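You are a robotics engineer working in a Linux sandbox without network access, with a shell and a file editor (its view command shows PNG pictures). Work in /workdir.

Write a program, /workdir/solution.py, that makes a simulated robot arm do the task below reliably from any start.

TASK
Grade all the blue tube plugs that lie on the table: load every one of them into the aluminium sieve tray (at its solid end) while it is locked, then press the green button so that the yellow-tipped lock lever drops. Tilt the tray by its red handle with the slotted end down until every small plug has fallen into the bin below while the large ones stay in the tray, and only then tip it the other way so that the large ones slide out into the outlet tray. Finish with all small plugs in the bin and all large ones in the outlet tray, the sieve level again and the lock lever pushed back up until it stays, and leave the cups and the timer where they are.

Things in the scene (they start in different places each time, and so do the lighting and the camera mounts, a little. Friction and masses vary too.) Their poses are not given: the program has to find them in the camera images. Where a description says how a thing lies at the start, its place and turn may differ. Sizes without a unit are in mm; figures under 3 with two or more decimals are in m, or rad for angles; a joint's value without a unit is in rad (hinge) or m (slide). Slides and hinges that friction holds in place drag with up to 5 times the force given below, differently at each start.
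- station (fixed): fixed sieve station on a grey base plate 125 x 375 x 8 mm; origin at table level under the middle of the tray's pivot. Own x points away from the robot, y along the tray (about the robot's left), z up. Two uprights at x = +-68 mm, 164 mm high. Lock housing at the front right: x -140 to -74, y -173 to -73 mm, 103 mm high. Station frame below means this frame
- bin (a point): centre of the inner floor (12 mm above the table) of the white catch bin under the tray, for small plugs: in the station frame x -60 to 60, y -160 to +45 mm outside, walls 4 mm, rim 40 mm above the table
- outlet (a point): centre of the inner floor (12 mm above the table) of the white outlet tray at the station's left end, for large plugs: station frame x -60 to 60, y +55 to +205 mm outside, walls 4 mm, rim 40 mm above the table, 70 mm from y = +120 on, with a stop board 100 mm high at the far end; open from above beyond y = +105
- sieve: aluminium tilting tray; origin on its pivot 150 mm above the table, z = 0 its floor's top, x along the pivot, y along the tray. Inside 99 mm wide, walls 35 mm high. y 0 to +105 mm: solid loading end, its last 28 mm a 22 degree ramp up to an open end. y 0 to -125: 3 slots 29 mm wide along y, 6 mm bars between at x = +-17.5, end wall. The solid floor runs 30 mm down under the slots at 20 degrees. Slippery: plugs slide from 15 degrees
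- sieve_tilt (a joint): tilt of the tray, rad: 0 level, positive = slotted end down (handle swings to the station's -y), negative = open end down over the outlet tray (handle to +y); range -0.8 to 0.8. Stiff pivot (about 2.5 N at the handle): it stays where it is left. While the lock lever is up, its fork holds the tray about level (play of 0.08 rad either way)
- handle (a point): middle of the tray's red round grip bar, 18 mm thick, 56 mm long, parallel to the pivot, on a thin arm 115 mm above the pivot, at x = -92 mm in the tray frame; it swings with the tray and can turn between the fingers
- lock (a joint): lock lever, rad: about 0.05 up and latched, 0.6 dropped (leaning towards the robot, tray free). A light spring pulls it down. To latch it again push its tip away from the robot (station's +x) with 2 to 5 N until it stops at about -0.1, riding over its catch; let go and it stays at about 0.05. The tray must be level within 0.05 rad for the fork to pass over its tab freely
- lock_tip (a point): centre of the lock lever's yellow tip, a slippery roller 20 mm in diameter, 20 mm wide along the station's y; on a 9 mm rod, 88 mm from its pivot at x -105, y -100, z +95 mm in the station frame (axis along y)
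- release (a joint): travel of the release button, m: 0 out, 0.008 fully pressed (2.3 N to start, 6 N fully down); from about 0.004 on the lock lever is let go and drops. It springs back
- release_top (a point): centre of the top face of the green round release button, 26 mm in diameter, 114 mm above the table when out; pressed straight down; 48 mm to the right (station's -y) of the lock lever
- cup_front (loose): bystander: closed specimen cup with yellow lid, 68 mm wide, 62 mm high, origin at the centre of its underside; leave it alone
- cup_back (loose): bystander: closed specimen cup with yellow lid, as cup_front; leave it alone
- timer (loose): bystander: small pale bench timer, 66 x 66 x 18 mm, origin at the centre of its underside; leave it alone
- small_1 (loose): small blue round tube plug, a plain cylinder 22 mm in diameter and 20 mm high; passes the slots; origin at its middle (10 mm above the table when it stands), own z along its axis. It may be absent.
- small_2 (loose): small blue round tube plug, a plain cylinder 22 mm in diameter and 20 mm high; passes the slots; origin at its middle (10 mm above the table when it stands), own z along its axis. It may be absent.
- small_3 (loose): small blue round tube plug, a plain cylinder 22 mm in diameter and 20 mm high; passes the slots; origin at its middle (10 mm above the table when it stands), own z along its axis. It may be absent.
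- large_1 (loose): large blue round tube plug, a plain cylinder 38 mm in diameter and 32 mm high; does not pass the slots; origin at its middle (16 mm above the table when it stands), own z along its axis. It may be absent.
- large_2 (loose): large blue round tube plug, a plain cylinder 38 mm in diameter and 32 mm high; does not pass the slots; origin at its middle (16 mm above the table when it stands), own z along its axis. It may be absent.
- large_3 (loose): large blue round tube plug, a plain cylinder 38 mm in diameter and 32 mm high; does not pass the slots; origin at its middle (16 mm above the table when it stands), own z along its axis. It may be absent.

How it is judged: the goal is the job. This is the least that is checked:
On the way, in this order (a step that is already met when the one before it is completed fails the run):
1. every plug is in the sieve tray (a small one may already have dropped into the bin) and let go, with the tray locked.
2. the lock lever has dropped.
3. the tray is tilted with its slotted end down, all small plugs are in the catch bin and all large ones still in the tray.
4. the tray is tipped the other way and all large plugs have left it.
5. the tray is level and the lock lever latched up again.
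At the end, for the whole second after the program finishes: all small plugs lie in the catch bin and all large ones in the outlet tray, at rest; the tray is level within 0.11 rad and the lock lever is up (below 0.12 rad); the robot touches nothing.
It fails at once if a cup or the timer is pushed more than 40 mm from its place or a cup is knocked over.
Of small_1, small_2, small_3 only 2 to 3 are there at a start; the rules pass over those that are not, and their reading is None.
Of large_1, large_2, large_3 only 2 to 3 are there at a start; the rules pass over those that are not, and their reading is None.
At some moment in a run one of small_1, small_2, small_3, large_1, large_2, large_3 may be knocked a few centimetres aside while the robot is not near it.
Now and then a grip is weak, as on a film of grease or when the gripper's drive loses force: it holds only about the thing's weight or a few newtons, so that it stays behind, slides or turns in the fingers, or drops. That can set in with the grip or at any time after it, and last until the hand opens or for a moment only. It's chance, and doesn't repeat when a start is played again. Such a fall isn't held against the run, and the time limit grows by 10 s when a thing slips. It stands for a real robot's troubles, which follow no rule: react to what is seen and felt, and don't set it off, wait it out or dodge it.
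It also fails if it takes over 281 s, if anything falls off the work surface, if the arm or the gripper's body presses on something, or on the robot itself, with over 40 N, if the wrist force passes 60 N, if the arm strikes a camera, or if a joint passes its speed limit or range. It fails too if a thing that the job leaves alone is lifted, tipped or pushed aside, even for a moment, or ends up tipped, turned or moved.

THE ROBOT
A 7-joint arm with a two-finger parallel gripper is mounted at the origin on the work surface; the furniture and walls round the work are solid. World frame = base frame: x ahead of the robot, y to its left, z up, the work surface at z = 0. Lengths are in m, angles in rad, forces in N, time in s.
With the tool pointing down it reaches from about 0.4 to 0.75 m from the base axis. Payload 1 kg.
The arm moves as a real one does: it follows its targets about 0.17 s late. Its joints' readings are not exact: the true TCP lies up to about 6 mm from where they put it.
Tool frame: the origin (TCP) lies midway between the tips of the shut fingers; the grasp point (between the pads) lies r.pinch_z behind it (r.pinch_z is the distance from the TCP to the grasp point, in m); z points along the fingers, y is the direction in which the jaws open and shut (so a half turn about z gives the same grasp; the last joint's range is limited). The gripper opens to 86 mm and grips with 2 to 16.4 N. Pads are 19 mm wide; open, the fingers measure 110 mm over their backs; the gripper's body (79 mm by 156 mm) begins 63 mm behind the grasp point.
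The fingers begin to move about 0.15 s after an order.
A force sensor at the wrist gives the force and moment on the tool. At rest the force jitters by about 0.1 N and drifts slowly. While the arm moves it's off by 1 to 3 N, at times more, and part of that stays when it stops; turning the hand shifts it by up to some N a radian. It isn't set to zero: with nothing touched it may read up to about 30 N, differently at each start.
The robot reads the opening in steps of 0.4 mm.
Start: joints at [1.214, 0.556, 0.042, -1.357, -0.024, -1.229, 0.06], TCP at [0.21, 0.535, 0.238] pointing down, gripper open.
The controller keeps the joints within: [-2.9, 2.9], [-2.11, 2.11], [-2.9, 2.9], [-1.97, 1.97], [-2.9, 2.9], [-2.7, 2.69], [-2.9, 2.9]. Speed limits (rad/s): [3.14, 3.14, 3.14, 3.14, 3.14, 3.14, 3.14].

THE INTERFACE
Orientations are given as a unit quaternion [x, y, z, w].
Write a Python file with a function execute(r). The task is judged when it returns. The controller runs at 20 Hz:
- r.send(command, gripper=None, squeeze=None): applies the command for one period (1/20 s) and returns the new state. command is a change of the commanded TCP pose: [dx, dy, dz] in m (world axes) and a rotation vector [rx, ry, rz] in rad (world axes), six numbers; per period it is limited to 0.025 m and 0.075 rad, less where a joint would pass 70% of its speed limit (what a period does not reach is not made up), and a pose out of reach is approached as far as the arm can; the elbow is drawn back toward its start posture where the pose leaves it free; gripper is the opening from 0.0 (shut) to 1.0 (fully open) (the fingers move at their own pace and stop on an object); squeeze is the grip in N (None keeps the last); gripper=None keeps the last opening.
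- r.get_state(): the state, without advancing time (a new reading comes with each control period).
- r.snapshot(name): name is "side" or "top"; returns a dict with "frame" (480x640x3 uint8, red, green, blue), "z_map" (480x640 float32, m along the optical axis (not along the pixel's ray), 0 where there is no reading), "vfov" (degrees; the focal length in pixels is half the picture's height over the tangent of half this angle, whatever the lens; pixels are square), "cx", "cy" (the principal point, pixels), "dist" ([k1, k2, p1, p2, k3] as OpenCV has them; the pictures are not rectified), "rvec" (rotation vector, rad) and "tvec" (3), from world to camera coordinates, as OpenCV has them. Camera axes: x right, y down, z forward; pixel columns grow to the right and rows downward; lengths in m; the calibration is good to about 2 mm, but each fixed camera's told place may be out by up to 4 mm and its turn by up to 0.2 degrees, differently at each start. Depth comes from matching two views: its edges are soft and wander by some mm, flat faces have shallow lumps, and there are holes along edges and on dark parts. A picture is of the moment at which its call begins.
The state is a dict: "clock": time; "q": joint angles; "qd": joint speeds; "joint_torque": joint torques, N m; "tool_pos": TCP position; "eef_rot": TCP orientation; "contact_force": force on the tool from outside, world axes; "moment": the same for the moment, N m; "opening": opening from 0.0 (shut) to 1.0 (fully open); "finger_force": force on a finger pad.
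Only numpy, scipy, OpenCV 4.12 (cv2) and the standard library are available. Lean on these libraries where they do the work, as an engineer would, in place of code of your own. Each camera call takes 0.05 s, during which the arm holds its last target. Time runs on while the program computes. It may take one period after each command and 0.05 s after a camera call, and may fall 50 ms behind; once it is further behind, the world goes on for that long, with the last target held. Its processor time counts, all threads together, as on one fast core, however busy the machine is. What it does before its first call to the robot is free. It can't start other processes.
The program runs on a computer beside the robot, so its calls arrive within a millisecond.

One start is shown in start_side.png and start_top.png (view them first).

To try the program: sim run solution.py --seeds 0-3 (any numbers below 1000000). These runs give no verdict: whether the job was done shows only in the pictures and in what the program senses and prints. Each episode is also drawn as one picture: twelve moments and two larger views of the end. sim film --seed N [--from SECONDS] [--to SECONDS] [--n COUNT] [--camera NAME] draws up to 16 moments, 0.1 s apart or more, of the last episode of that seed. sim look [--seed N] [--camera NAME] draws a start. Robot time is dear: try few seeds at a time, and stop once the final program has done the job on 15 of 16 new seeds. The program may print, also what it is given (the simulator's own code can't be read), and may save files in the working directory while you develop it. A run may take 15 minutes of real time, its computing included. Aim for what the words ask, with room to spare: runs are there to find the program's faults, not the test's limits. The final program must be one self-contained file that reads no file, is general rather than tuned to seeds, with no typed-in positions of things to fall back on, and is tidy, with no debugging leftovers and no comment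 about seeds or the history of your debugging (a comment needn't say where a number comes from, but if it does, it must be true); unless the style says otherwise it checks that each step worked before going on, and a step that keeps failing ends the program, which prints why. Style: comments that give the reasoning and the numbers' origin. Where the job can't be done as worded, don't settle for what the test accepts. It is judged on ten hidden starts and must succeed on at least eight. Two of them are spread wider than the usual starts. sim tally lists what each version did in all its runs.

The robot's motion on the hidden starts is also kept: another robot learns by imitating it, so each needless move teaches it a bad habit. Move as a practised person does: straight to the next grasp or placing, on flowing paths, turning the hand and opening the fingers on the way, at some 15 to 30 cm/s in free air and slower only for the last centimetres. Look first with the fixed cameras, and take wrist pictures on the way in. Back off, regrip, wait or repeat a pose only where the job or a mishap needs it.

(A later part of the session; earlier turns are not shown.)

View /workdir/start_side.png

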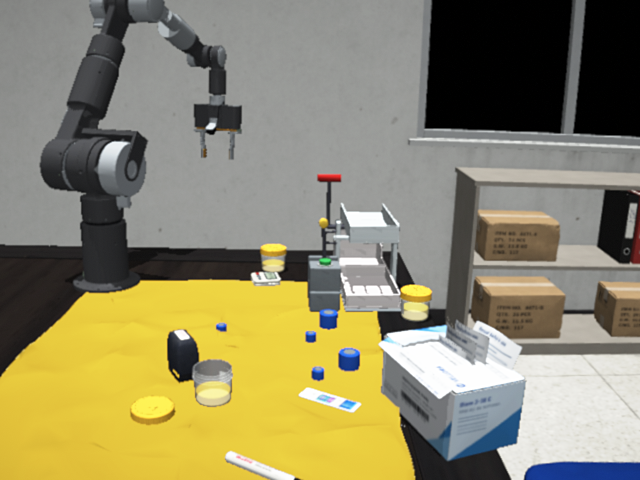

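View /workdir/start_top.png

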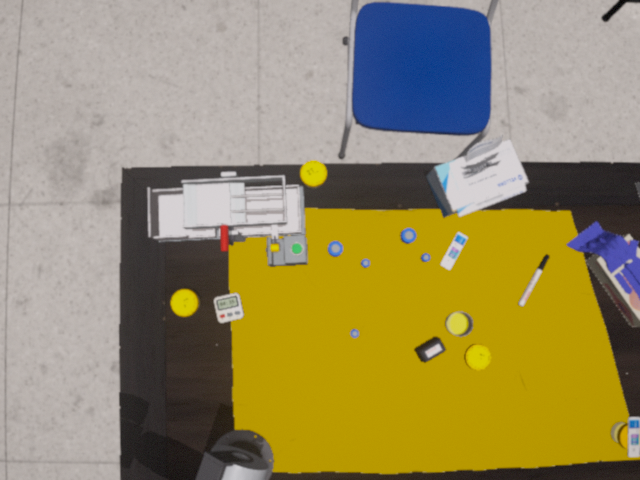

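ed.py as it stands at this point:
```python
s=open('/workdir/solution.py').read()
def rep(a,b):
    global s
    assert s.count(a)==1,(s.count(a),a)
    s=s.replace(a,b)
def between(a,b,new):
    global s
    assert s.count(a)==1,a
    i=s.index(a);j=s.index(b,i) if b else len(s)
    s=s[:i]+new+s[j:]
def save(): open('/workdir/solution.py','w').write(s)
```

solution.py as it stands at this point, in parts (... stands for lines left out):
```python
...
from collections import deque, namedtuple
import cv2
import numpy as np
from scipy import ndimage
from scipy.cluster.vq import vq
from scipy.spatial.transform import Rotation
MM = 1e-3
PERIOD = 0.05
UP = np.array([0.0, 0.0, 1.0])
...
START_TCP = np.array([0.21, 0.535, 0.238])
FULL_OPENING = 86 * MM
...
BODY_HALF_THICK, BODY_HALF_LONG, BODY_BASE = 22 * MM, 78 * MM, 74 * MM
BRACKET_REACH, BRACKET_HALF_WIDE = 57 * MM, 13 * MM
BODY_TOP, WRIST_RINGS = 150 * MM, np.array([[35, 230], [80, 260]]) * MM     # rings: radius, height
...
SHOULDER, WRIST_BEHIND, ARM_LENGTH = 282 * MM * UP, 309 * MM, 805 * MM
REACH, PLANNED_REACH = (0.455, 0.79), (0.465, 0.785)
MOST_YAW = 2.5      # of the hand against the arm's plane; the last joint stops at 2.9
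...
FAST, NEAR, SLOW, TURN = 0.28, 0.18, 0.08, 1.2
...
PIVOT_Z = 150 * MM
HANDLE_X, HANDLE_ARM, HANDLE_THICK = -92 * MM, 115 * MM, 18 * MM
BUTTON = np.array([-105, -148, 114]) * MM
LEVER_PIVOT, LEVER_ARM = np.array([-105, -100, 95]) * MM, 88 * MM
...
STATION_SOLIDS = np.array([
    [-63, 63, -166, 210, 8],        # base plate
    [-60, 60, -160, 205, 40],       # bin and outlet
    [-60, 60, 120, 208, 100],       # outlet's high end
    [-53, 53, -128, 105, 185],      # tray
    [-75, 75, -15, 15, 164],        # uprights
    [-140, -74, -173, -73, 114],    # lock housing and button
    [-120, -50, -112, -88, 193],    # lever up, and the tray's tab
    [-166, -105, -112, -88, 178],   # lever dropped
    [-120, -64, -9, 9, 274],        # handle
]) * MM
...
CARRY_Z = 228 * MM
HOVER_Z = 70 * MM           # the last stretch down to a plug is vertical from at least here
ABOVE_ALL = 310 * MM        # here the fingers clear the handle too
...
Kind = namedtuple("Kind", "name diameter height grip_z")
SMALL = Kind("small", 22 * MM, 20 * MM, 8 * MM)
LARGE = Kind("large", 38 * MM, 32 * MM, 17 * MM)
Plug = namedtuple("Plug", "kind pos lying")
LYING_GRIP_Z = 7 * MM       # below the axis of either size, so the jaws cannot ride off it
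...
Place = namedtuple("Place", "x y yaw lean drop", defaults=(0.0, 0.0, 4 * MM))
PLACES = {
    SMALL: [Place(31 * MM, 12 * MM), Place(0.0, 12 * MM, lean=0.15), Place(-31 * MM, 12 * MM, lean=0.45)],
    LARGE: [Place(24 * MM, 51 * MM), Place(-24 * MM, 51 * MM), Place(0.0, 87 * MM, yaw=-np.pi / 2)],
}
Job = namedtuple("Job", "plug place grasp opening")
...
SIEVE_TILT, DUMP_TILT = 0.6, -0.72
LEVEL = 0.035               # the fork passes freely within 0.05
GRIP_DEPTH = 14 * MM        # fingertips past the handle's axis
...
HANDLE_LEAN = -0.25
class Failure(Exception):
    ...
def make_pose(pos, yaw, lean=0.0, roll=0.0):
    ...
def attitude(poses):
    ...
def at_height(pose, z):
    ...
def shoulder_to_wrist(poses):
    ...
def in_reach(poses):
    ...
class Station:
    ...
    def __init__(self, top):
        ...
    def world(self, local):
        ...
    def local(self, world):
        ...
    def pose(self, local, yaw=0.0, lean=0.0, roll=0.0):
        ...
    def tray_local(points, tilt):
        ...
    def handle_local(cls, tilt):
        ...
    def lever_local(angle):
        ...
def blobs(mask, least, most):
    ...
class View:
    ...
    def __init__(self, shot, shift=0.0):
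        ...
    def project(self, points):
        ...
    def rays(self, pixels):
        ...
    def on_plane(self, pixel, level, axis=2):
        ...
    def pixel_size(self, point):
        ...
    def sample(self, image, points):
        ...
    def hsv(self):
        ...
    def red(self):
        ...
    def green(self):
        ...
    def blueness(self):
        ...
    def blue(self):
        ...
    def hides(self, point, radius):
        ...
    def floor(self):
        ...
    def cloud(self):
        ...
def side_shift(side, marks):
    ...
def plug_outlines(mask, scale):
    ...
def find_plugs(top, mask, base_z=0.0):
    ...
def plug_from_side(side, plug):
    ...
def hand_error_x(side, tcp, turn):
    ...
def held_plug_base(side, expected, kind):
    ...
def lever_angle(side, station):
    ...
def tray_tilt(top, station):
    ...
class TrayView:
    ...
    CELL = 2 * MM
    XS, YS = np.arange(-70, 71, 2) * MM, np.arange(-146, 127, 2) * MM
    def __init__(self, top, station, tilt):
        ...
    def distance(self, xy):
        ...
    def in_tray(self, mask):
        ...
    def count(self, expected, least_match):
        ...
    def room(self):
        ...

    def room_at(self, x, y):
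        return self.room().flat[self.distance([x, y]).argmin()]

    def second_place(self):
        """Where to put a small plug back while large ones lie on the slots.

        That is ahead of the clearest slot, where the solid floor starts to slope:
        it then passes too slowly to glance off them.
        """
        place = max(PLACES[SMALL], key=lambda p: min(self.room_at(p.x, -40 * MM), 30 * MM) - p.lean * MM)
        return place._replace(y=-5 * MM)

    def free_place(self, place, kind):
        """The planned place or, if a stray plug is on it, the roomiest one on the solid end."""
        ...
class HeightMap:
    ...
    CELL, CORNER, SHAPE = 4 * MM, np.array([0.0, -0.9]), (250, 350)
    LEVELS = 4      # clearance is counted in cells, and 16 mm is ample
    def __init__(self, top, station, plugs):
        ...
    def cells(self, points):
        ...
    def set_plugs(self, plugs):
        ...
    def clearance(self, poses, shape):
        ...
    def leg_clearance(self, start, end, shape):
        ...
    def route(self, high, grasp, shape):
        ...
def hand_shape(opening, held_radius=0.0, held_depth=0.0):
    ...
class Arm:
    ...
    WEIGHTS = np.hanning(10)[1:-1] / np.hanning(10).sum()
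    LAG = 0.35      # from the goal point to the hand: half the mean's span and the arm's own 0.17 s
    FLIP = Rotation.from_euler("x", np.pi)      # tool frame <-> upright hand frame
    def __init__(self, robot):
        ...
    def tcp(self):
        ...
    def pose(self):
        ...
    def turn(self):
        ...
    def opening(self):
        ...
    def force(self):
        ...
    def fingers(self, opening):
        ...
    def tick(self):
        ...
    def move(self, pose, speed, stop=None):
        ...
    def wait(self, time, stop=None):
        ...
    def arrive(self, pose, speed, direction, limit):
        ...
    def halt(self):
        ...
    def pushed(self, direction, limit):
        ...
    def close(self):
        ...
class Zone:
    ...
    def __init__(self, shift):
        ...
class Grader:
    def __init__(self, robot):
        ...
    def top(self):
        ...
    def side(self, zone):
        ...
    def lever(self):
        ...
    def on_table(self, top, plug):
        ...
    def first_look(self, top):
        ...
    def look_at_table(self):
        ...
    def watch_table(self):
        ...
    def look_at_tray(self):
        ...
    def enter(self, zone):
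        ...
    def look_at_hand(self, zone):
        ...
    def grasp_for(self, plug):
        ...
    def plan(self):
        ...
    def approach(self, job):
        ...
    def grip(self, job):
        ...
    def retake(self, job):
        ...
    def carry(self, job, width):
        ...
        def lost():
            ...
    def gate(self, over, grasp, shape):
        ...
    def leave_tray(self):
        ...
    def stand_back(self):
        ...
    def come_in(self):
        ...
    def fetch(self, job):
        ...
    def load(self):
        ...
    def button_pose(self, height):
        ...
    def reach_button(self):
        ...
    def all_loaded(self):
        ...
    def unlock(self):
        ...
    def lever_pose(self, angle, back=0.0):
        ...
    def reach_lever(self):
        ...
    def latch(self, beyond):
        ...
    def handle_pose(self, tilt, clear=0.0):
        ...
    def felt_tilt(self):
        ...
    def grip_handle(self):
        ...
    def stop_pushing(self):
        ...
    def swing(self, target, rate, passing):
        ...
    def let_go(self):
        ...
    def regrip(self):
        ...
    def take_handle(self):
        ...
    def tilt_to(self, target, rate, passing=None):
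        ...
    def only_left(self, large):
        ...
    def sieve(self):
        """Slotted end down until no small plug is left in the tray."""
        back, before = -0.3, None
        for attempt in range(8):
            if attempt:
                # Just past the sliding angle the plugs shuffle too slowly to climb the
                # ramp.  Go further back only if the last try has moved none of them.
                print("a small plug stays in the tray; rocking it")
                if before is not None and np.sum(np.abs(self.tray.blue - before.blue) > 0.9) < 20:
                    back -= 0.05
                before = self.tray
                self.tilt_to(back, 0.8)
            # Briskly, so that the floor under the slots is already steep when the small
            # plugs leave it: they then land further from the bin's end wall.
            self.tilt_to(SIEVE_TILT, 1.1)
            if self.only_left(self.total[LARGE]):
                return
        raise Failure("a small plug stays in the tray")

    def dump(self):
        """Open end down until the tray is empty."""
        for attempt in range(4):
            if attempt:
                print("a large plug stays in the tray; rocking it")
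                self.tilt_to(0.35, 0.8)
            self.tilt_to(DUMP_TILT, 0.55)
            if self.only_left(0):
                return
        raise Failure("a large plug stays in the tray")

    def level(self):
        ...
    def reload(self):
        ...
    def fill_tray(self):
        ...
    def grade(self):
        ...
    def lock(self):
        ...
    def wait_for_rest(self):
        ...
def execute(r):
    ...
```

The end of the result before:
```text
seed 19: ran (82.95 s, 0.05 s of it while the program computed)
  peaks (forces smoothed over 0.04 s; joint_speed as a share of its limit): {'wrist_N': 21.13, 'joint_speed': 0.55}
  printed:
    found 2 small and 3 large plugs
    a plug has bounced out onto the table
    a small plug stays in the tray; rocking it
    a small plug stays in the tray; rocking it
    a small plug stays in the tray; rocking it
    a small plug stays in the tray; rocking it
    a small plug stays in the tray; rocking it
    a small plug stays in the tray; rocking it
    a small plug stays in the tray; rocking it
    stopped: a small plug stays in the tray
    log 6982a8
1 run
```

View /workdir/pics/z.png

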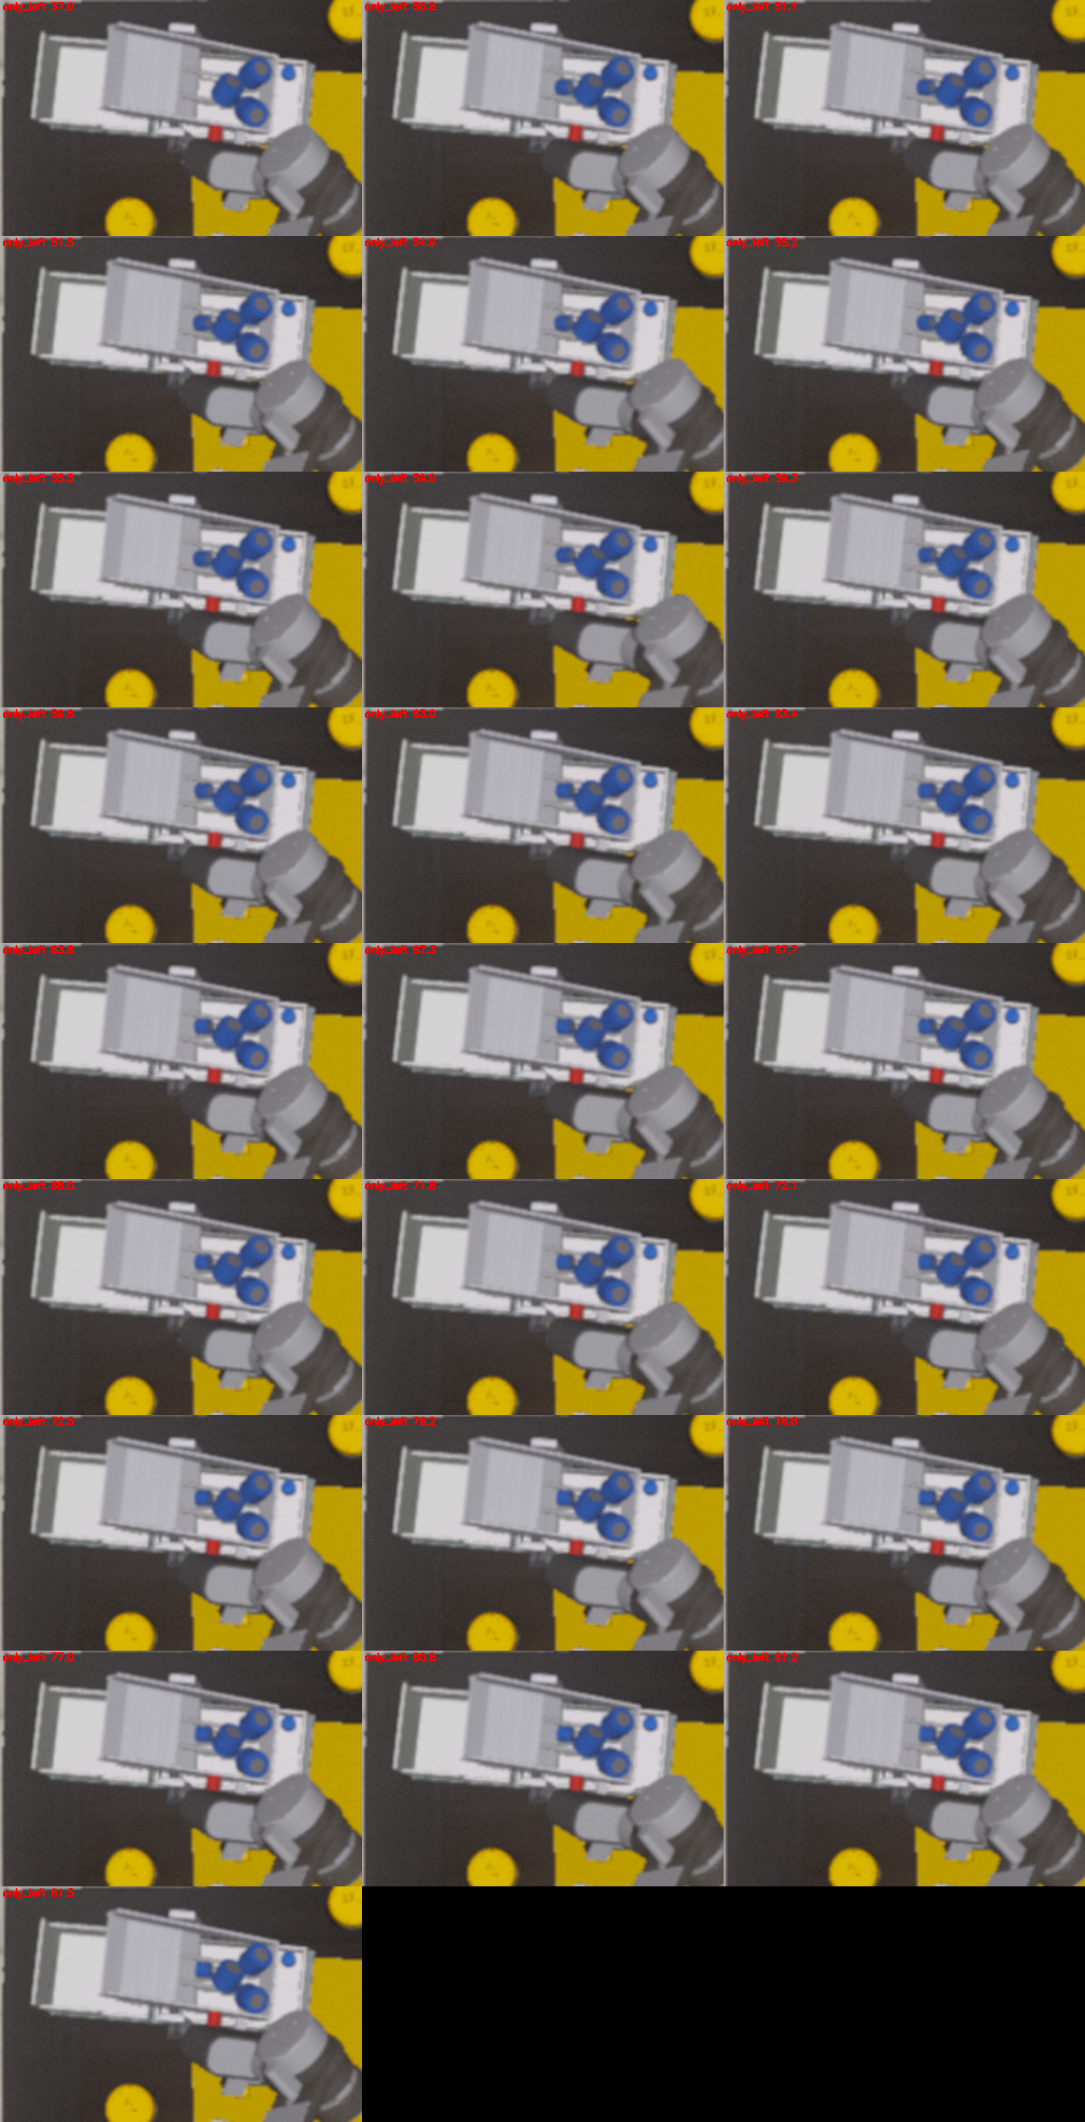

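```bash
cd /workdir && cat > e6.py <<'EOF'
from ed import *
between('        back, before = -0.3, None','            # Briskly, so that','''        for attempt in range(4):
            if attempt:
                # Tipping back just past the sliding angle shuffles the plugs without spilling any.
                print("a small plug stays in the tray; rocking it")
                self.tilt_to(-0.35, 0.8)
''')
rep('''        That is ahead of the clearest slot, where the solid floor starts to slope:
        it then passes too slowly to glance off them.
''','''        That is ahead of the clearest slot (the more upright hand breaks a tie), where
        the solid floor starts to slope: it then passes too slowly to glance off them.
''')
save()
EOF
python3 e6.py; python3 -m pyflakes solution.py; awk 'length>120{print FNR": "length}' solution.py; sed -n 1,95p solution.py; sed -n '/^class Grader/,/def fetch/p' solution.py
```

```bash
cd /workdir && sed -n '/^class Arm/,/^class Zone/p' solution.py; sed -n '/def fetch/,$p' solution.py
```

```text
"""Grade the blue tube plugs on the tilting sieve.

Things are found by colour and placed in space by their known heights, since
the depth maps are too lumpy for 20 mm plugs; depth serves only to map the
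clutter.  The top camera defines the working frame.  The side camera and the
arm, each some mm out, are tied to it from pictures taken on the way.
Lengths are in m, angles in rad; "given" means stated in the task.
"""
from collections import deque, namedtuple

import cv2
import numpy as np
from scipy import ndimage
from scipy.cluster.vq import vq
from scipy.spatial.transform import Rotation

MM = 1e-3
PERIOD = 0.05
UP = np.array([0.0, 0.0, 1.0])

# Robot (given).
START_TCP = np.array([0.21, 0.535, 0.238])
FULL_OPENING = 86 * MM
# The hand as the cameras show it: a round-ended body 44 mm thick, and a narrow
# bracket on the robot's side that makes up the given width of 79 mm.
BODY_HALF_THICK, BODY_HALF_LONG, BODY_BASE = 22 * MM, 78 * MM, 74 * MM
BRACKET_REACH, BRACKET_HALF_WIDE = 57 * MM, 13 * MM
BODY_TOP, WRIST_RINGS = 150 * MM, np.array([[35, 230], [80, 260]]) * MM     # rings: radius, height
# Fitted to the joint readings: the wrist, 309 mm behind the TCP, can be 453 to
# 805 mm from the shoulder.  Paths are planned with some room from both ends.
SHOULDER, WRIST_BEHIND, ARM_LENGTH = 282 * MM * UP, 309 * MM, 805 * MM
REACH, PLANNED_REACH = (0.455, 0.79), (0.465, 0.785)
MOST_YAW = 2.5      # of the hand against the arm's plane; the last joint stops at 2.9

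# Speeds in m/s, turning in rad/s (the controller allows 1.5).
FAST, NEAR, SLOW, TURN = 0.28, 0.18, 0.08, 1.2

# Station frame (given).
PIVOT_Z = 150 * MM
HANDLE_X, HANDLE_ARM, HANDLE_THICK = -92 * MM, 115 * MM, 18 * MM
BUTTON = np.array([-105, -148, 114]) * MM
LEVER_PIVOT, LEVER_ARM = np.array([-105, -100, 95]) * MM, 88 * MM
# Solids to steer round: x from, x to, y from, y to, top.
STATION_SOLIDS = np.array([
    [-63, 63, -166, 210, 8],        # base plate
    [-60, 60, -160, 205, 40],       # bin and outlet
    [-60, 60, 120, 208, 100],       # outlet's high end
    [-53, 53, -128, 105, 185],      # tray
    [-75, 75, -15, 15, 164],        # uprights
    [-140, -74, -173, -73, 114],    # lock housing and button
    [-120, -50, -112, -88, 193],    # lever up, and the tray's tab
    [-166, -105, -112, -88, 178],   # lever dropped
    [-120, -64, -9, 9, 274],        # handle
]) * MM
# At this TCP height a held plug clears the lever and the body clears the handle.
CARRY_Z = 228 * MM
HOVER_Z = 70 * MM           # the last stretch down to a plug is vertical from at least here
ABOVE_ALL = 310 * MM        # here the fingers clear the handle too

# grip_z is the fingertips' height above the plug's base.  Large plugs are held
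# by the upper half, so that the fingers stay above the small ones in the tray.
Kind = namedtuple("Kind", "name diameter height grip_z")
SMALL = Kind("small", 22 * MM, 20 * MM, 8 * MM)
LARGE = Kind("large", 38 * MM, 32 * MM, 17 * MM)
Plug = namedtuple("Plug", "kind pos lying")
LYING_GRIP_Z = 7 * MM       # below the axis of either size, so the jaws cannot ride off it

# Places on the solid end.  Small plugs stand in front, each in line with a slot,
# so that no large one can bar their way.  Next to the handle the hand leans away
# to keep its bracket clear.  The third large plug goes behind the other two,
# where there is finger room only across the tray.
Place = namedtuple("Place", "x y yaw lean drop", defaults=(0.0, 0.0, 4 * MM))
PLACES = {
    SMALL: [Place(31 * MM, 12 * MM), Place(0.0, 12 * MM, lean=0.15), Place(-31 * MM, 12 * MM, lean=0.45)],
    LARGE: [Place(24 * MM, 51 * MM), Place(-24 * MM, 51 * MM), Place(0.0, 87 * MM, yaw=-np.pi / 2)],
}
Job = namedtuple("Job", "plug place grasp opening")

# Tray tilts.  Plugs slide from 0.26 on the floor and from 0.65 on the ramp (given as
# 15 and 15 + 22 degrees); the stops are at 0.8.
SIEVE_TILT, DUMP_TILT = 0.6, -0.72
LEVEL = 0.035               # the fork passes freely within 0.05
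GRIP_DEPTH = 14 * MM        # fingertips past the handle's axis
# Leaning the hand towards the robot on the handle keeps the wrist out of the
# top camera's view of the tray.
HANDLE_LEAN = -0.25


class Failure(Exception):
    """A step keeps failing; the message says why."""


# ------------------------------------------------------------------ poses

def make_pose(pos, yaw, lean=0.0, roll=0.0):
class Grader:
    def __init__(self, robot):
        self.robot = robot
        self.arm = Arm(robot)
        top = self.top()
        self.station = station = Station(top)
        self.plugs, self.printed_blue = self.first_look(top)
        self.floor = top.floor()
        self.total = {kind: sum(plug.kind == kind for plug in self.plugs) for kind in PLACES}
        print(f"found {self.total[SMALL]} small and {self.total[LARGE]} large plugs")
        if not all(2 <= n <= 3 for n in self.total.values()):
            raise Failure("there should be two or three plugs of each size")

        side = View(robot.snapshot("side"))
        # From the side the button is a short cylinder with its middle 5 mm below the top.
        self.at_station = Zone(side_shift(side, [(side.red(), station.world(station.handle_local(0.0))),
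                                                 (side.green(), station.world(BUTTON - 5 * MM * UP))]))
        blue = side.blue()
        self.at_table = Zone(side_shift(side, [(blue, plug.pos) for plug in self.plugs]))
        self.errors_y = []

        self.heights = HeightMap(top, station, self.plugs)
        self.places, self.placed = PLACES, {SMALL: 0, LARGE: 0}
        self.last_set = None        # where the arm believes it left the last plug
        self.tilt = 0.0
        self.tray = None            # the last view of the tilted tray
        self.aims = deque(maxlen=round(Arm.LAG / PERIOD))      # tilts aimed at, the oldest now due
        self.lead = 0.0

    # ---- looking

    def top(self):
        return View(self.robot.snapshot("top"))

    def side(self, zone):
        return View(self.robot.snapshot("side"), zone.shift)

    def lever(self):
        return lever_angle(self.side(self.at_station), self.station)

    def on_table(self, top, plug):
        """False for plugs seen within the outline of the tray, the bin or the outlet."""
        pixel = top.project(plug.pos)[0]
        x, y, _ = self.station.local(top.on_plane(pixel, PIVOT_Z + SMALL.height))
        in_tray = abs(x) < 52 * MM and -128 * MM < y < 105 * MM
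        x, y, _ = self.station.local(plug.pos)
        in_bins = abs(x) < 60 * MM and -160 * MM < y < 205 * MM
        return not (in_tray or in_bins) and 0.25 < np.hypot(*plug.pos[:2]) < 0.85

    def first_look(self, top):
        """The plugs, and a mask of all other blue, which is ignored from then on.

        Blue print has white paper round it and, unlike a standing plug, no spot in its middle.
        """
        blue, white = top.blue(), top.rgb.min(axis=2) > 110
        plugs, other = [], blue.copy()
        for plug, hull in find_plugs(top, blue):
            inside = cv2.fillConvexPoly(np.zeros_like(blue), hull, 1)
            surround = cv2.dilate(inside, np.ones((9, 9))) > cv2.dilate(inside, np.ones((5, 5)))
            if self.on_table(top, plug) and white[surround].mean() < (0.12 if plug.lying else 0.4):
                plugs.append(plug)
                other[inside > 0] = 0
        return plugs, cv2.dilate(other, np.ones((3, 3)))

    def look_at_table(self):
        """Update the plugs on the table; those behind the arm keep their last place."""
        top = self.top()
        mask = top.blue() & (1 - self.printed_blue)
        if blobs(mask & self.floor & top.floor(), 10, 100):
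            raise Failure("a plug has fallen off the table")
        hidden = [plug for plug in self.plugs if top.hides(plug.pos, plug.kind.diameter / 2)]
        self.plugs = hidden + [plug for plug, _ in find_plugs(top, mask) if self.on_table(top, plug)
                               and all(np.linalg.norm(plug.pos - old.pos) > 20 * MM for old in hidden)]
        return top

    def watch_table(self):
        """After a mishap, look until no plug is rolling (for at most 6 s)."""
        self.look_at_table()
        for _ in range(15):
            before = self.plugs
            self.arm.wait(0.35)
            self.look_at_table()
            if len(before) == len(self.plugs) and all(
                    min(np.linalg.norm(plug.pos - old.pos) for old in before) < 1.5 * MM for plug in self.plugs):
                return

    def look_at_tray(self):
        """With the arm at the table, see what is in the tray and where the last plug stands."""
        top = self.top()
        if self.last_set is not None:
            # The jaws centred it on the true TCP, so it shows the arm's error along y.
            for plug, _ in find_plugs(top, top.blue(), PIVOT_Z):
                miss = plug.pos - self.last_set
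                if np.linalg.norm(miss[:2]) < 15 * MM:
                    self.errors_y.append(miss @ self.station.rot[:, 1])
            self.last_set = None
        return TrayView(top, self.station, self.tilt)

    def enter(self, zone):
        """Use the arm's error as known so far for this zone."""
        errors_x = zone.errors_x or self.at_table.errors_x or [0.0]
        self.arm.error = np.array([np.median(errors_x), np.median(self.errors_y or [0.0]), 0.0])

    def look_at_hand(self, zone):
        side = self.side(zone)
        error = hand_error_x(side, self.arm.state["tool_pos"], self.arm.turn())
        if error is not None:
            zone.errors_x.append(error)
        self.enter(zone)
        return side

    # ---- loading

    def grasp_for(self, plug):
        """Score and job for the best grasp on this plug, or None if there is no room."""
        kind = plug.kind
        place = self.places[kind][min(self.placed[kind], 2)]
        self.heights.set_plugs([other for other in self.plugs if other is not plug])
        # Round plugs can be gripped at any yaw: take the clearest grasp that needs
        # least turning.  Extra lean and narrow jaws are for tight corners.
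        yaws = np.radians(np.arange(-180, 181, 15))
        yaws = yaws[np.abs(self.station.yaw + yaws - np.arctan2(plug.pos[1], plug.pos[0])) < MOST_YAW]
        options = [(yaw, extra) for extra in (0, 0.2, -0.2, 0.45, -0.45) for yaw in yaws
                   if place.lean + extra < 0.65]
        pos = np.r_[plug.pos[:2], LYING_GRIP_Z if plug.lying else kind.grip_z]
        grasps = np.array([make_pose(pos, self.station.yaw + yaw, place.lean + extra) for yaw, extra in options])
        effort = np.array([0.5 * abs(yaw) + 0.3 * abs(yaw - place.yaw) + 6 * abs(extra) for yaw, extra in options])
        width = np.hypot(kind.diameter, kind.height) if plug.lying else kind.diameter
        best, reachable = None, in_reach(np.array([at_height(grasp, HOVER_Z) for grasp in grasps]))
        # The last resort keeps the fingertips above the station's base plate.
        for spare, z, penalty in ((28 * MM, pos[2], 0), (16 * MM, pos[2], 1.8), (12 * MM, max(pos[2], 13 * MM), 6)):
            grasps[:, 2] = z
            clear = self.heights.clearance(grasps, hand_shape(width + spare)) * reachable
            score = np.where(clear > 0, clear - effort - penalty, -np.inf)
            if clear.any() and (best is None or score.max() > best[0]):
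                best = score.max(), Job(plug, place, grasps[score.argmax()].copy(), width + spare)
        return best

    def plan(self):
        """The next job: small plugs before large, easy grasps first, then far before near."""
        for kind in (SMALL, LARGE):
            choices = [c for c in (self.grasp_for(plug) for plug in self.plugs if plug.kind == kind) if c]
            if choices:
                _, job = max(choices, key=lambda c: c[0] + np.hypot(*c[1].plug.pos[:2]))
                self.heights.set_plugs([other for other in self.plugs if other is not job.plug])
                return job
        if self.plugs:
            raise Failure(f"no room to grip the plug at {self.plugs[0].pos[:2].round(3)}")
        return None

    def approach(self, job):
        """From the carrying height to just above the plug."""
        arm = self.arm
        arm.fingers(job.opening)
        self.enter(self.at_table)
        knee, hover = self.heights.route(arm.pose(), job.grasp, hand_shape(job.opening))
        arm.move(knee, FAST)
        arm.move(hover, FAST)
        self.look_at_hand(self.at_table)

    def grip(self, job):
        """Go down and shut the jaws; returns the plug's width in them, or None."""
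        arm, kind = self.arm, job.plug.kind
        arm.move(at_height(job.grasp, kind.height + 15 * MM), NEAR)
        if not arm.arrive(job.grasp, SLOW, UP, 8.0):
            print("the fingers met something on the way down")
            return None
        width = arm.close()
        if width < 0.6 * kind.diameter:
            print(f"missed the {kind.name} plug")
            return None
        return width

    def retake(self, job):
        """After a slip near the table, find the plug from above it; a new job, or None."""
        arm = self.arm
        arm.fingers(job.opening)
        self.enter(self.at_table)
        arm.move(at_height(job.grasp, max(75 * MM, arm.tcp()[2])), NEAR)
        sights = []
        for _ in range(2):
            arm.wait(0.25)
            sights.append(plug_from_side(self.side(self.at_table), job.plug))
        if None in sights or np.linalg.norm(sights[0].pos - sights[1].pos) > 2 * MM:
            return None
        grasp = np.r_[sights[1].pos[:2], job.grasp[2:]]
        if not self.heights.clearance(grasp[None], hand_shape(job.opening))[0]:
            return None
        return job._replace(plug=sights[1], grasp=grasp)

    def carry(self, job, width):
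        """Take the gripped plug to its place; False if it is lost on the way."""
        arm, station, kind = self.arm, self.station, job.plug.kind

        def lost():
            return arm.opening() < 0.6 * width

        place = self.look_at_tray().free_place(job.place, kind)
        over = station.pose([place.x, place.y, CARRY_Z], place.yaw, place.lean)
        shape = hand_shape(width, kind.diameter / 2, job.grasp[2])
        gate = self.gate(over, job.grasp, shape)
        knee, hover = self.heights.route(gate, job.grasp, shape)
        if not arm.move(hover, NEAR, lost):
            return False
        self.enter(self.at_station)
        if not (all(arm.move(pose, FAST, lost) for pose in (knee, gate, over)) and arm.wait(0.1, lost)):
            return False

        # The plug may sit off centre or have slid: aim its base, not the TCP.
        side = self.look_at_hand(self.at_station)
        hang = -job.grasp[2] * UP
        base = held_plug_base(side, arm.tcp() + hang, kind)
        if base is not None:
            hang = base - arm.tcp()
        # The floor rises at 22 degrees from y = 77 mm (given).
        floor = max(place.y + kind.diameter / 2 - 77 * MM, 0) * np.tan(np.radians(22))
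        down = np.r_[station.world([place.x, place.y, PIVOT_Z + floor + place.drop]) - hang, over[3:]]
        arm.move(at_height(down, down[2] + 25 * MM), NEAR)
        seated = arm.arrive(down, SLOW, UP, 5.0)
        held = not lost()
        if held:
            arm.fingers(arm.opening() + 7 * MM)
            arm.wait(0.25)
            self.placed[kind] += 1
            if seated and place.yaw == 0 and place.y > 0 and not job.plug.lying:
                self.last_set = arm.state["tool_pos"] + hang
        arm.move(over, NEAR)
        return held

    def gate(self, over, grasp, shape):
        """Where the path between tray and plug crosses the slotted end, clear of the handle.

        From there the arm hides none of the plugs' patch from the top camera.
        """
        start, end = self.station.local([over[:3], grasp[:3]])
        share = np.clip((start[1] + 110 * MM) / np.linalg.norm((end - start)[:2]), 0, 1)
        turn = (over + share * (grasp - over))[3:]
        straight = start[0] + share * (end[0] - start[0])
        for x in np.linspace(straight, max(straight, 30 * MM), 8):
            gate = np.r_[self.station.world([x, -100 * MM, CARRY_Z]), turn]
            if self.heights.leg_clearance(over, gate, shape) == HeightMap.LEVELS:
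                return gate
        return self.station.pose([0, -100 * MM, CARRY_Z])

    def leave_tray(self):
        """Head for the next plug, or for the button, and look at the table on the way."""
        arm, job = self.arm, self.plan()
        arm.fingers(job.opening if job else 0.0)
        target = job.grasp if job else self.button_pose(0.0)
        arm.move(self.gate(arm.pose(), target, hand_shape(job.opening if job else arm.opening())), FAST)
        self.look_at_table()        # as late as possible: a plug may have been knocked aside

    def stand_back(self):
        """After a mishap, go above the tray's slotted end and see where the plugs come to rest."""
        arm = self.arm
        post = self.station.pose([0, -80 * MM, CARRY_Z])
        if self.heights.leg_clearance(arm.pose(), post, hand_shape(arm.opening())) < 3:
            knee, hover = self.heights.route(post, arm.pose(), hand_shape(arm.opening()))
            arm.move(at_height(hover, max(hover[2], arm.pose()[2])), NEAR)
            arm.move(knee, FAST)
        arm.move(post, FAST)
        self.watch_table()

    def come_in(self):
        """From the start, swing past the handle on the robot's side."""
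        arm, job = self.arm, self.plan()
        arm.fingers(job.opening)
        start, turn = arm.goal[3:], job.grasp[3:] - arm.goal[3:]
        arm.move(np.r_[self.station.world([-175 * MM, 120 * MM, 0.25]), start + 0.5 * turn], FAST)
        arm.move(np.r_[self.station.world([-165 * MM, -110 * MM, 0.25]), start + 0.8 * turn], FAST)
        self.look_at_hand(self.at_table)
        self.look_at_table()

    def fetch(self, job):
```

```text
class Arm:
    """Moves a goal point along straight legs and commands its running mean.

    The 0.4 s mean rounds corners and ramps speeds, so legs join without stops.
    """

    WEIGHTS = np.hanning(10)[1:-1] / np.hanning(10).sum()
    LAG = 0.35      # from the goal point to the hand: half the mean's span and the arm's own 0.17 s
    FLIP = Rotation.from_euler("x", np.pi)      # tool frame <-> upright hand frame

    def __init__(self, robot):
        self.robot = robot
        self.state = robot.get_state()
        self.idle_force = self.force()
        self.error = np.zeros(3)        # true TCP minus its reading
        heading = self.turn().apply([1, 0, 0])
        # The arm sags at power-up, so its command is the given start, not the reading.
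        self.command = make_pose(START_TCP, np.arctan2(heading[1], heading[0]))
        self.goal = self.command.copy()
        self.trail = deque([self.goal] * len(self.WEIGHTS), len(self.WEIGHTS))
        self.gripper, self.squeeze = 1.0, 14.0

    def tcp(self):
        return self.state["tool_pos"] + self.error

    def pose(self):
        """The goal point, in the working frame."""
        return self.goal + np.r_[self.error, 0, 0, 0]

    def turn(self):
        return Rotation.from_quat(self.state["eef_rot"]) * self.FLIP

    def opening(self):
        return self.state["opening"] * FULL_OPENING

    def force(self):
        return np.asarray(self.state["contact_force"])

    def fingers(self, opening):
        self.gripper = float(np.clip(opening / FULL_OPENING, 0, 1))

    def tick(self):
        self.trail.append(self.goal)
        wanted = self.WEIGHTS @ np.array(self.trail)
        # The controller forgets what it clips, so stay within reach and within its
        # 25 mm, 0.075 rad and (at 70% of the elbow's speed) 0.11 rad per period.
        wrists = shoulder_to_wrist(np.array([self.command, wanted]))
        stretch = np.linalg.norm(wrists, axis=1)
        allowed = np.clip(stretch, *REACH)
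        wanted[:3] += wrists[1] * (allowed[1] / stretch[1] - 1)
        step, bend = wanted - self.command, np.ptp(2 * np.arccos(allowed / ARM_LENGTH))
        step /= max(np.linalg.norm(step[:3]) / (24 * MM), np.linalg.norm(step[3:]) / 0.07, bend / 0.095, 1.0)
        command = self.command + step
        spin = (attitude(command) * attitude(self.command).inv()).as_rotvec()
        self.state = self.robot.send(np.r_[step[:3], spin], gripper=self.gripper, squeeze=self.squeeze)
        self.command = command
        if np.linalg.norm(self.force() - self.idle_force) > 42:     # the limit is 60 N
            self.halt()
            self.robot.send(np.r_[self.goal[:3] - command[:3], 0, 0, 0])
            raise Failure("the hand has run into something")

    def move(self, pose, speed, stop=None):
        """Run one leg, without waiting for the arm; False if stop() cut it short."""
        start, end = self.goal, pose - np.r_[self.error, 0, 0, 0]
        time = max(np.linalg.norm((end - start)[:3]) / speed, np.linalg.norm((end - start)[3:]) / TURN)
        for self.goal in np.linspace(start, end, max(round(time / PERIOD), 1) + 1)[1:]:
            self.tick()
            if stop and stop():
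                return False
        return True

    def wait(self, time, stop=None):
        for _ in range(round(time / PERIOD)):
            self.tick()
            if stop and stop():
                return False
        return True

    def arrive(self, pose, speed, direction, limit):
        """Move to the pose and come to rest; halts and returns False on a force along direction."""
        touched, touching = self.pushed(direction, limit), self.pushed(direction, 2.0)
        for _ in range(2):
            if not (self.move(pose, speed, touched) and self.wait(self.LAG, touched)):
                self.halt()
                return False
            if np.linalg.norm(self.state["tool_pos"] - self.command[:3]) < 8 * MM:
                break
            self.wait(0.3)
            drift = np.r_[self.state["tool_pos"] - self.command[:3], 0, 0, 0]
            if touching():
                drift[:3] -= direction * (drift[:3] @ direction)
            if np.linalg.norm(drift) < 5 * MM:
                break
            # The controller has clipped some steps after all, so take up its real target.
            self.command = self.command + drift
            self.halt()
        return True

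    def halt(self):
        """Give up the rest of the path and stay where the hand is now."""
        self.goal = np.r_[self.state["tool_pos"], self.command[3:]]
        self.trail.extend([self.goal] * len(self.WEIGHTS))

    def pushed(self, direction, limit):
        """A test for the force along direction rising by limit from its present reading."""
        zero = self.force()
        return lambda: (self.force() - zero) @ direction > limit

    def close(self):
        """Shut the fingers and return the width at which they come to rest."""
        self.fingers(0.0)
        self.wait(0.25)
        for _ in range(20):
            before = self.opening()
            self.tick()
            if abs(self.opening() - before) < 0.5 * MM:
                break
        return self.opening()


# ------------------------------------------------------------------- task

class Zone:
    def fetch(self, job):
        """Bring one plug into the tray; False if it has to be looked for again."""
        self.approach(job)
        self.plugs = [plug for plug in self.plugs if plug is not job.plug]
        for _ in range(3):
            width = self.grip(job)
            if width is None:
                return False
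            if self.carry(job, width):
                return True
            print(f"the {job.plug.kind.name} plug has slipped from the fingers")
            if self.arm.tcp()[2] > 100 * MM or (job := self.retake(job)) is None:
                return False
        return False

    def load(self):
        """Carry plugs to the tray until none is left on the table."""
        mishaps = 0
        while (job := self.plan()) is not None:
            if self.fetch(job):
                self.leave_tray()
                continue
            mishaps += 1
            if mishaps > 8:
                raise Failure("cannot get the plugs into the tray")
            self.stand_back()

    # ---- lock

    def button_pose(self, height):
        """Shut fingers with their lowest edge this far above the button.

        The hand rolls to the right so that its body stays above the lever's tip.
        """
        return self.station.pose(BUTTON + np.array([0, 5 * MM, 3 * MM + height]), roll=0.47)

    def reach_button(self):
        arm = self.arm
        arm.fingers(0.0)
        self.enter(self.at_station)
        arm.move(self.button_pose(80 * MM), FAST)
        arm.move(self.button_pose(12 * MM), NEAR)
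        arm.wait(0.2)

    def all_loaded(self):
        """From over the button the whole tray is in view, and what the arm hid of the table before."""
        top = self.look_at_table()
        self.tilt = np.nan_to_num(tray_tilt(top, self.station))
        large, _ = TrayView(top, self.station, self.tilt).count(self.total[LARGE], 0.8)
        return large == self.total[LARGE] and not self.plugs

    def unlock(self):
        arm = self.arm
        for force in (5.5, 9.0, 12.0):      # it trips at about 4 N; the sensor can be 3 N off
            arm.arrive(self.button_pose(-14 * MM), 0.035, UP, force)
            arm.wait(0.15)
            arm.move(self.button_pose(60 * MM), NEAR)
            arm.fingers(50 * MM)
            arm.move(self.station.pose([HANDLE_X, -70 * MM, 0.295], lean=HANDLE_LEAN / 2, roll=0.1), FAST)
            if self.lever() > 0.4:
                return
            print("the lever has not dropped")
            self.reach_button()
        raise Failure("the button does not release the lever")

    def lever_pose(self, angle, back=0.0):
        """Shut fingers with their side on the lever's tip, or that far short of it.

        Tip and finger are each 10 mm to the contact; the fingers end 10 mm below it.
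        The roll keeps the body off the handle and the elbow off its limit.
        """
        return self.station.pose(Station.lever_local(angle) - [20 * MM + back, -3 * MM, 10 * MM], lean=0.1, roll=0.3)

    def reach_lever(self):
        """From beside the handle, go round behind the dropped tip."""
        arm = self.arm
        arm.fingers(0.0)
        arm.move(self.lever_pose(0.6, 18 * MM) + np.r_[self.station.rot @ [0, 20 * MM, 30 * MM], 0, 0, 0], FAST)
        arm.move(self.lever_pose(0.6, 15 * MM), NEAR)
        arm.wait(0.15)

    def latch(self, beyond):
        """Push the lever to its stop.  The arm yields about 1 mm per N, so aiming beyond sets the force."""
        arm, back = self.arm, -self.station.rot[:, 0]
        blocked = arm.pushed(back, 10.0)
        legs = ((self.lever_pose(0.35), SLOW), (self.lever_pose(0.1), SLOW), (self.lever_pose(-0.1, -beyond), 0.05))
        if not (all(arm.move(pose, speed, blocked) for pose, speed in legs) and arm.wait(0.45, blocked)):
            arm.halt()
        arm.move(self.lever_pose(0.05, 40 * MM) + np.r_[15 * MM * UP, 0, 0, 0], NEAR)
        arm.wait(0.5)
        return self.lever() < 0.11      # latched it stays at about 0.05 (given)

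    # ---- tilting

    def handle_pose(self, tilt, clear=0.0):
        """The hand turns with the tray, so that the fingertips miss the handle's arm."""
        local = Station.tray_local([HANDLE_X, 0, HANDLE_ARM - GRIP_DEPTH + clear], tilt)
        turn = Rotation.from_euler("zyx", [0, HANDLE_LEAN, tilt])
        axis = turn.apply(UP)
        swing = np.cross(UP, axis) / np.hypot(*axis[:2]) * np.arccos(axis[2])
        yaw = (Rotation.from_rotvec(swing).inv() * turn).as_rotvec()[2]
        # Leaning moves the pads back along the bar; shift them to its middle again.
        local[0] -= GRIP_DEPTH * np.tan(HANDLE_LEAN)
        return np.r_[self.station.world(local), self.station.yaw + yaw, (self.station.rot @ swing)[:2]]

    def felt_tilt(self):
        """The tilt as told by where the fingers hold the bar."""
        _, y, z = self.station.local(self.arm.tcp() + self.arm.turn().apply(GRIP_DEPTH * UP))
        return np.arctan2(-y, z - PIVOT_Z)

    def grip_handle(self):
        arm = self.arm
        arm.fingers(50 * MM)
        arm.move(self.handle_pose(self.tilt, 48 * MM), FAST)
        arm.move(self.handle_pose(self.tilt, 20 * MM), NEAR)
        if not arm.arrive(self.handle_pose(self.tilt), SLOW, UP, 10.0):
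            return False
        if abs(arm.close() - HANDLE_THICK) > 4 * MM:
            return False
        # The stiff pivot has drawn the hand onto the bar, whose place is known.
        arm.error = arm.error + self.station.rot[:, 1] * (self.felt_tilt() - self.tilt) * HANDLE_ARM * np.cos(self.tilt)
        self.stop_pushing()
        return True

    def stop_pushing(self):
        self.tilt = self.felt_tilt()
        self.aims.extend([self.tilt] * self.aims.maxlen)
        self.lead = 0.0
        self.arm.move(self.handle_pose(self.tilt), FAST)

    def swing(self, target, rate, passing):
        """Turn the held tray to the target, or just until it passes a tilt; False if it does not follow.

        The pivot drags with up to 12 N and the arm yields about 1 mm per N, so the
        hand must be aimed ahead of the tray.  That lead is measured on the way.
        """
        arm, aim = self.arm, self.aims[-1]
        way = np.sign(target - self.tilt)
        short = target - way * 0.008        # the tray runs on a little as the arm unbends
        for _ in range(round((abs(target - aim) / rate + 4.0) / PERIOD)):
            if arm.opening() < HANDLE_THICK / 2:
                return False
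            # A weak grip is prised open, which leaves the bar behind the hand.
            tilt = self.felt_tilt() - way * max(arm.opening() - HANDLE_THICK, 0) / 2 / HANDLE_ARM
            if passing is not None and way * (tilt - passing) > 0:
                self.tilt = tilt
                return True
            self.lead += 0.3 * (self.aims[0] - tilt - self.lead)
            if way * (short - tilt) < 0.01 or abs(self.lead) > 0.28:
                break
            aim += np.clip(0.22 * (short + self.lead - aim), -rate * PERIOD, rate * PERIOD)
            self.aims.append(aim)
            arm.move(self.handle_pose(aim), FAST)
        self.stop_pushing()
        return abs(target - tilt) < 0.1

    def let_go(self):
        """Open the fingers and slide them off the bar's near end."""
        arm = self.arm
        arm.fingers(50 * MM)
        arm.wait(0.25)
        local = Station.tray_local([HANDLE_X - 60 * MM, 0, HANDLE_ARM - GRIP_DEPTH], self.tilt)
        arm.move(self.station.pose(local, roll=self.tilt), NEAR)

    def regrip(self):
        """Step back from the handle, see where it is and grip it again."""
        arm = self.arm
        for _ in range(3):
            arm.fingers(FULL_OPENING)
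            arm.move(at_height(arm.pose(), 0.3), NEAR)
            arm.move(self.station.pose([-170 * MM, -130 * MM, 0.3]), FAST)
            arm.wait(arm.LAG)
            self.tilt = tray_tilt(self.top(), self.station)
            if np.isnan(self.tilt):
                raise Failure("cannot see the handle")
            self.enter(self.at_station)
            arm.move(at_height(self.handle_pose(self.tilt, 48 * MM), 0.3), FAST)
            if self.grip_handle():
                return
        raise Failure("cannot grip the handle")

    def take_handle(self):
        if not self.grip_handle():
            print("missed the handle")
            self.regrip()

    def tilt_to(self, target, rate, passing=None):
        for _ in range(3):
            if self.swing(target, rate, passing):
                return
            print("the tray has not followed the hand")
            self.regrip()
        raise Failure("the tray does not turn")

    def only_left(self, large):
        """Whether the tray comes to hold nothing but that many large plugs within a second."""
        for _ in range(3):
            self.arm.wait(0.3)
            self.tray = TrayView(self.top(), self.station, self.felt_tilt())
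            # A low match will do: the plugs are known to be there, though the wrist may hide part of one.
            _, others = self.tray.count(large, 0.5)
            if not others:
                return True
        return False

    def sieve(self):
        """Slotted end down until no small plug is left in the tray."""
        for attempt in range(4):
            if attempt:
                # Tipping back just past the sliding angle shuffles the plugs without spilling any.
                print("a small plug stays in the tray; rocking it")
                self.tilt_to(-0.35, 0.8)
            # Briskly, so that the floor under the slots is already steep when the small
            # plugs leave it: they then land further from the bin's end wall.
            self.tilt_to(SIEVE_TILT, 1.1)
            if self.only_left(self.total[LARGE]):
                return
        raise Failure("a small plug stays in the tray")

    def dump(self):
        """Open end down until the tray is empty."""
        for attempt in range(4):
            if attempt:
                print("a large plug stays in the tray; rocking it")
                self.tilt_to(0.35, 0.8)
            self.tilt_to(DUMP_TILT, 0.55)
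            if self.only_left(0):
                return
        raise Failure("a large plug stays in the tray")

    def level(self):
        self.tilt_to(0.0, 0.7)
        self.let_go()

    def reload(self):
        """Fetch plugs that have bounced out of the bin or the outlet, and take the handle again."""
        print("a plug has bounced out onto the table")
        self.places = {SMALL: [self.tray.second_place()] * 3, LARGE: PLACES[LARGE]}
        self.placed = {SMALL: 0, LARGE: 0}
        self.stand_back()
        self.load()
        self.arm.fingers(50 * MM)
        self.arm.move(self.station.pose([-40 * MM, -70 * MM, 0.3]), FAST)
        self.take_handle()

    # ---- the whole job

    def fill_tray(self):
        self.come_in()
        for _ in range(3):
            self.load()
            self.reach_button()
            if self.all_loaded():
                return
            self.stand_back()
        raise Failure("a large plug is neither in the tray nor to be found on the table")

    def grade(self):
        """Both tilts; ends with the tray level and the hand behind the lever."""
        self.take_handle()
        for _ in range(6):
            self.sieve()
            # On the way back the wrist uncovers the table beyond the bin.
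            self.tilt_to(0.0, 0.55, passing=0.3)
            self.look_at_table()
            if self.plugs:
                self.level()
            else:
                self.dump()
                self.level()
                self.reach_lever()
                self.tilt = tray_tilt(self.look_at_table(), self.station)
                if not self.plugs:
                    return
            self.reload()
        raise Failure("plugs keep bouncing out")

    def lock(self):
        for beyond in (4 * MM, 7 * MM, 9 * MM):
            if not abs(self.tilt) < LEVEL:
                print("the tray is not level")
                self.regrip()
                self.level()
                self.reach_lever()
            elif self.latch(beyond):
                return
            else:
                print("the lever has not latched")
                self.reach_lever()
            self.tilt = tray_tilt(self.top(), self.station)
        raise Failure("cannot latch the lever")

    def wait_for_rest(self):
        """A plug that landed on its side can roll about in the outlet for some time."""
        before = [view.blueness() for view in (self.top(), self.side(self.at_station))]
        for _ in range(60):
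            self.arm.wait(0.4)
            now = [view.blueness() for view in (self.top(), self.side(self.at_station))]
            # An edge moving by half a pixel (about 1 mm) changes the blueness by 30.
            if all(np.count_nonzero(cv2.absdiff(a, b) > 30) < 4 for a, b in zip(before, now)):
                return
            before = now
        raise Failure("a plug does not come to rest")


def execute(r):
    try:
        grader = Grader(r)
        grader.fill_tray()
        grader.unlock()
        grader.grade()
        grader.lock()
        grader.wait_for_rest()
        print("done")
    except Failure as failure:
        print("stopped:", failure)
```

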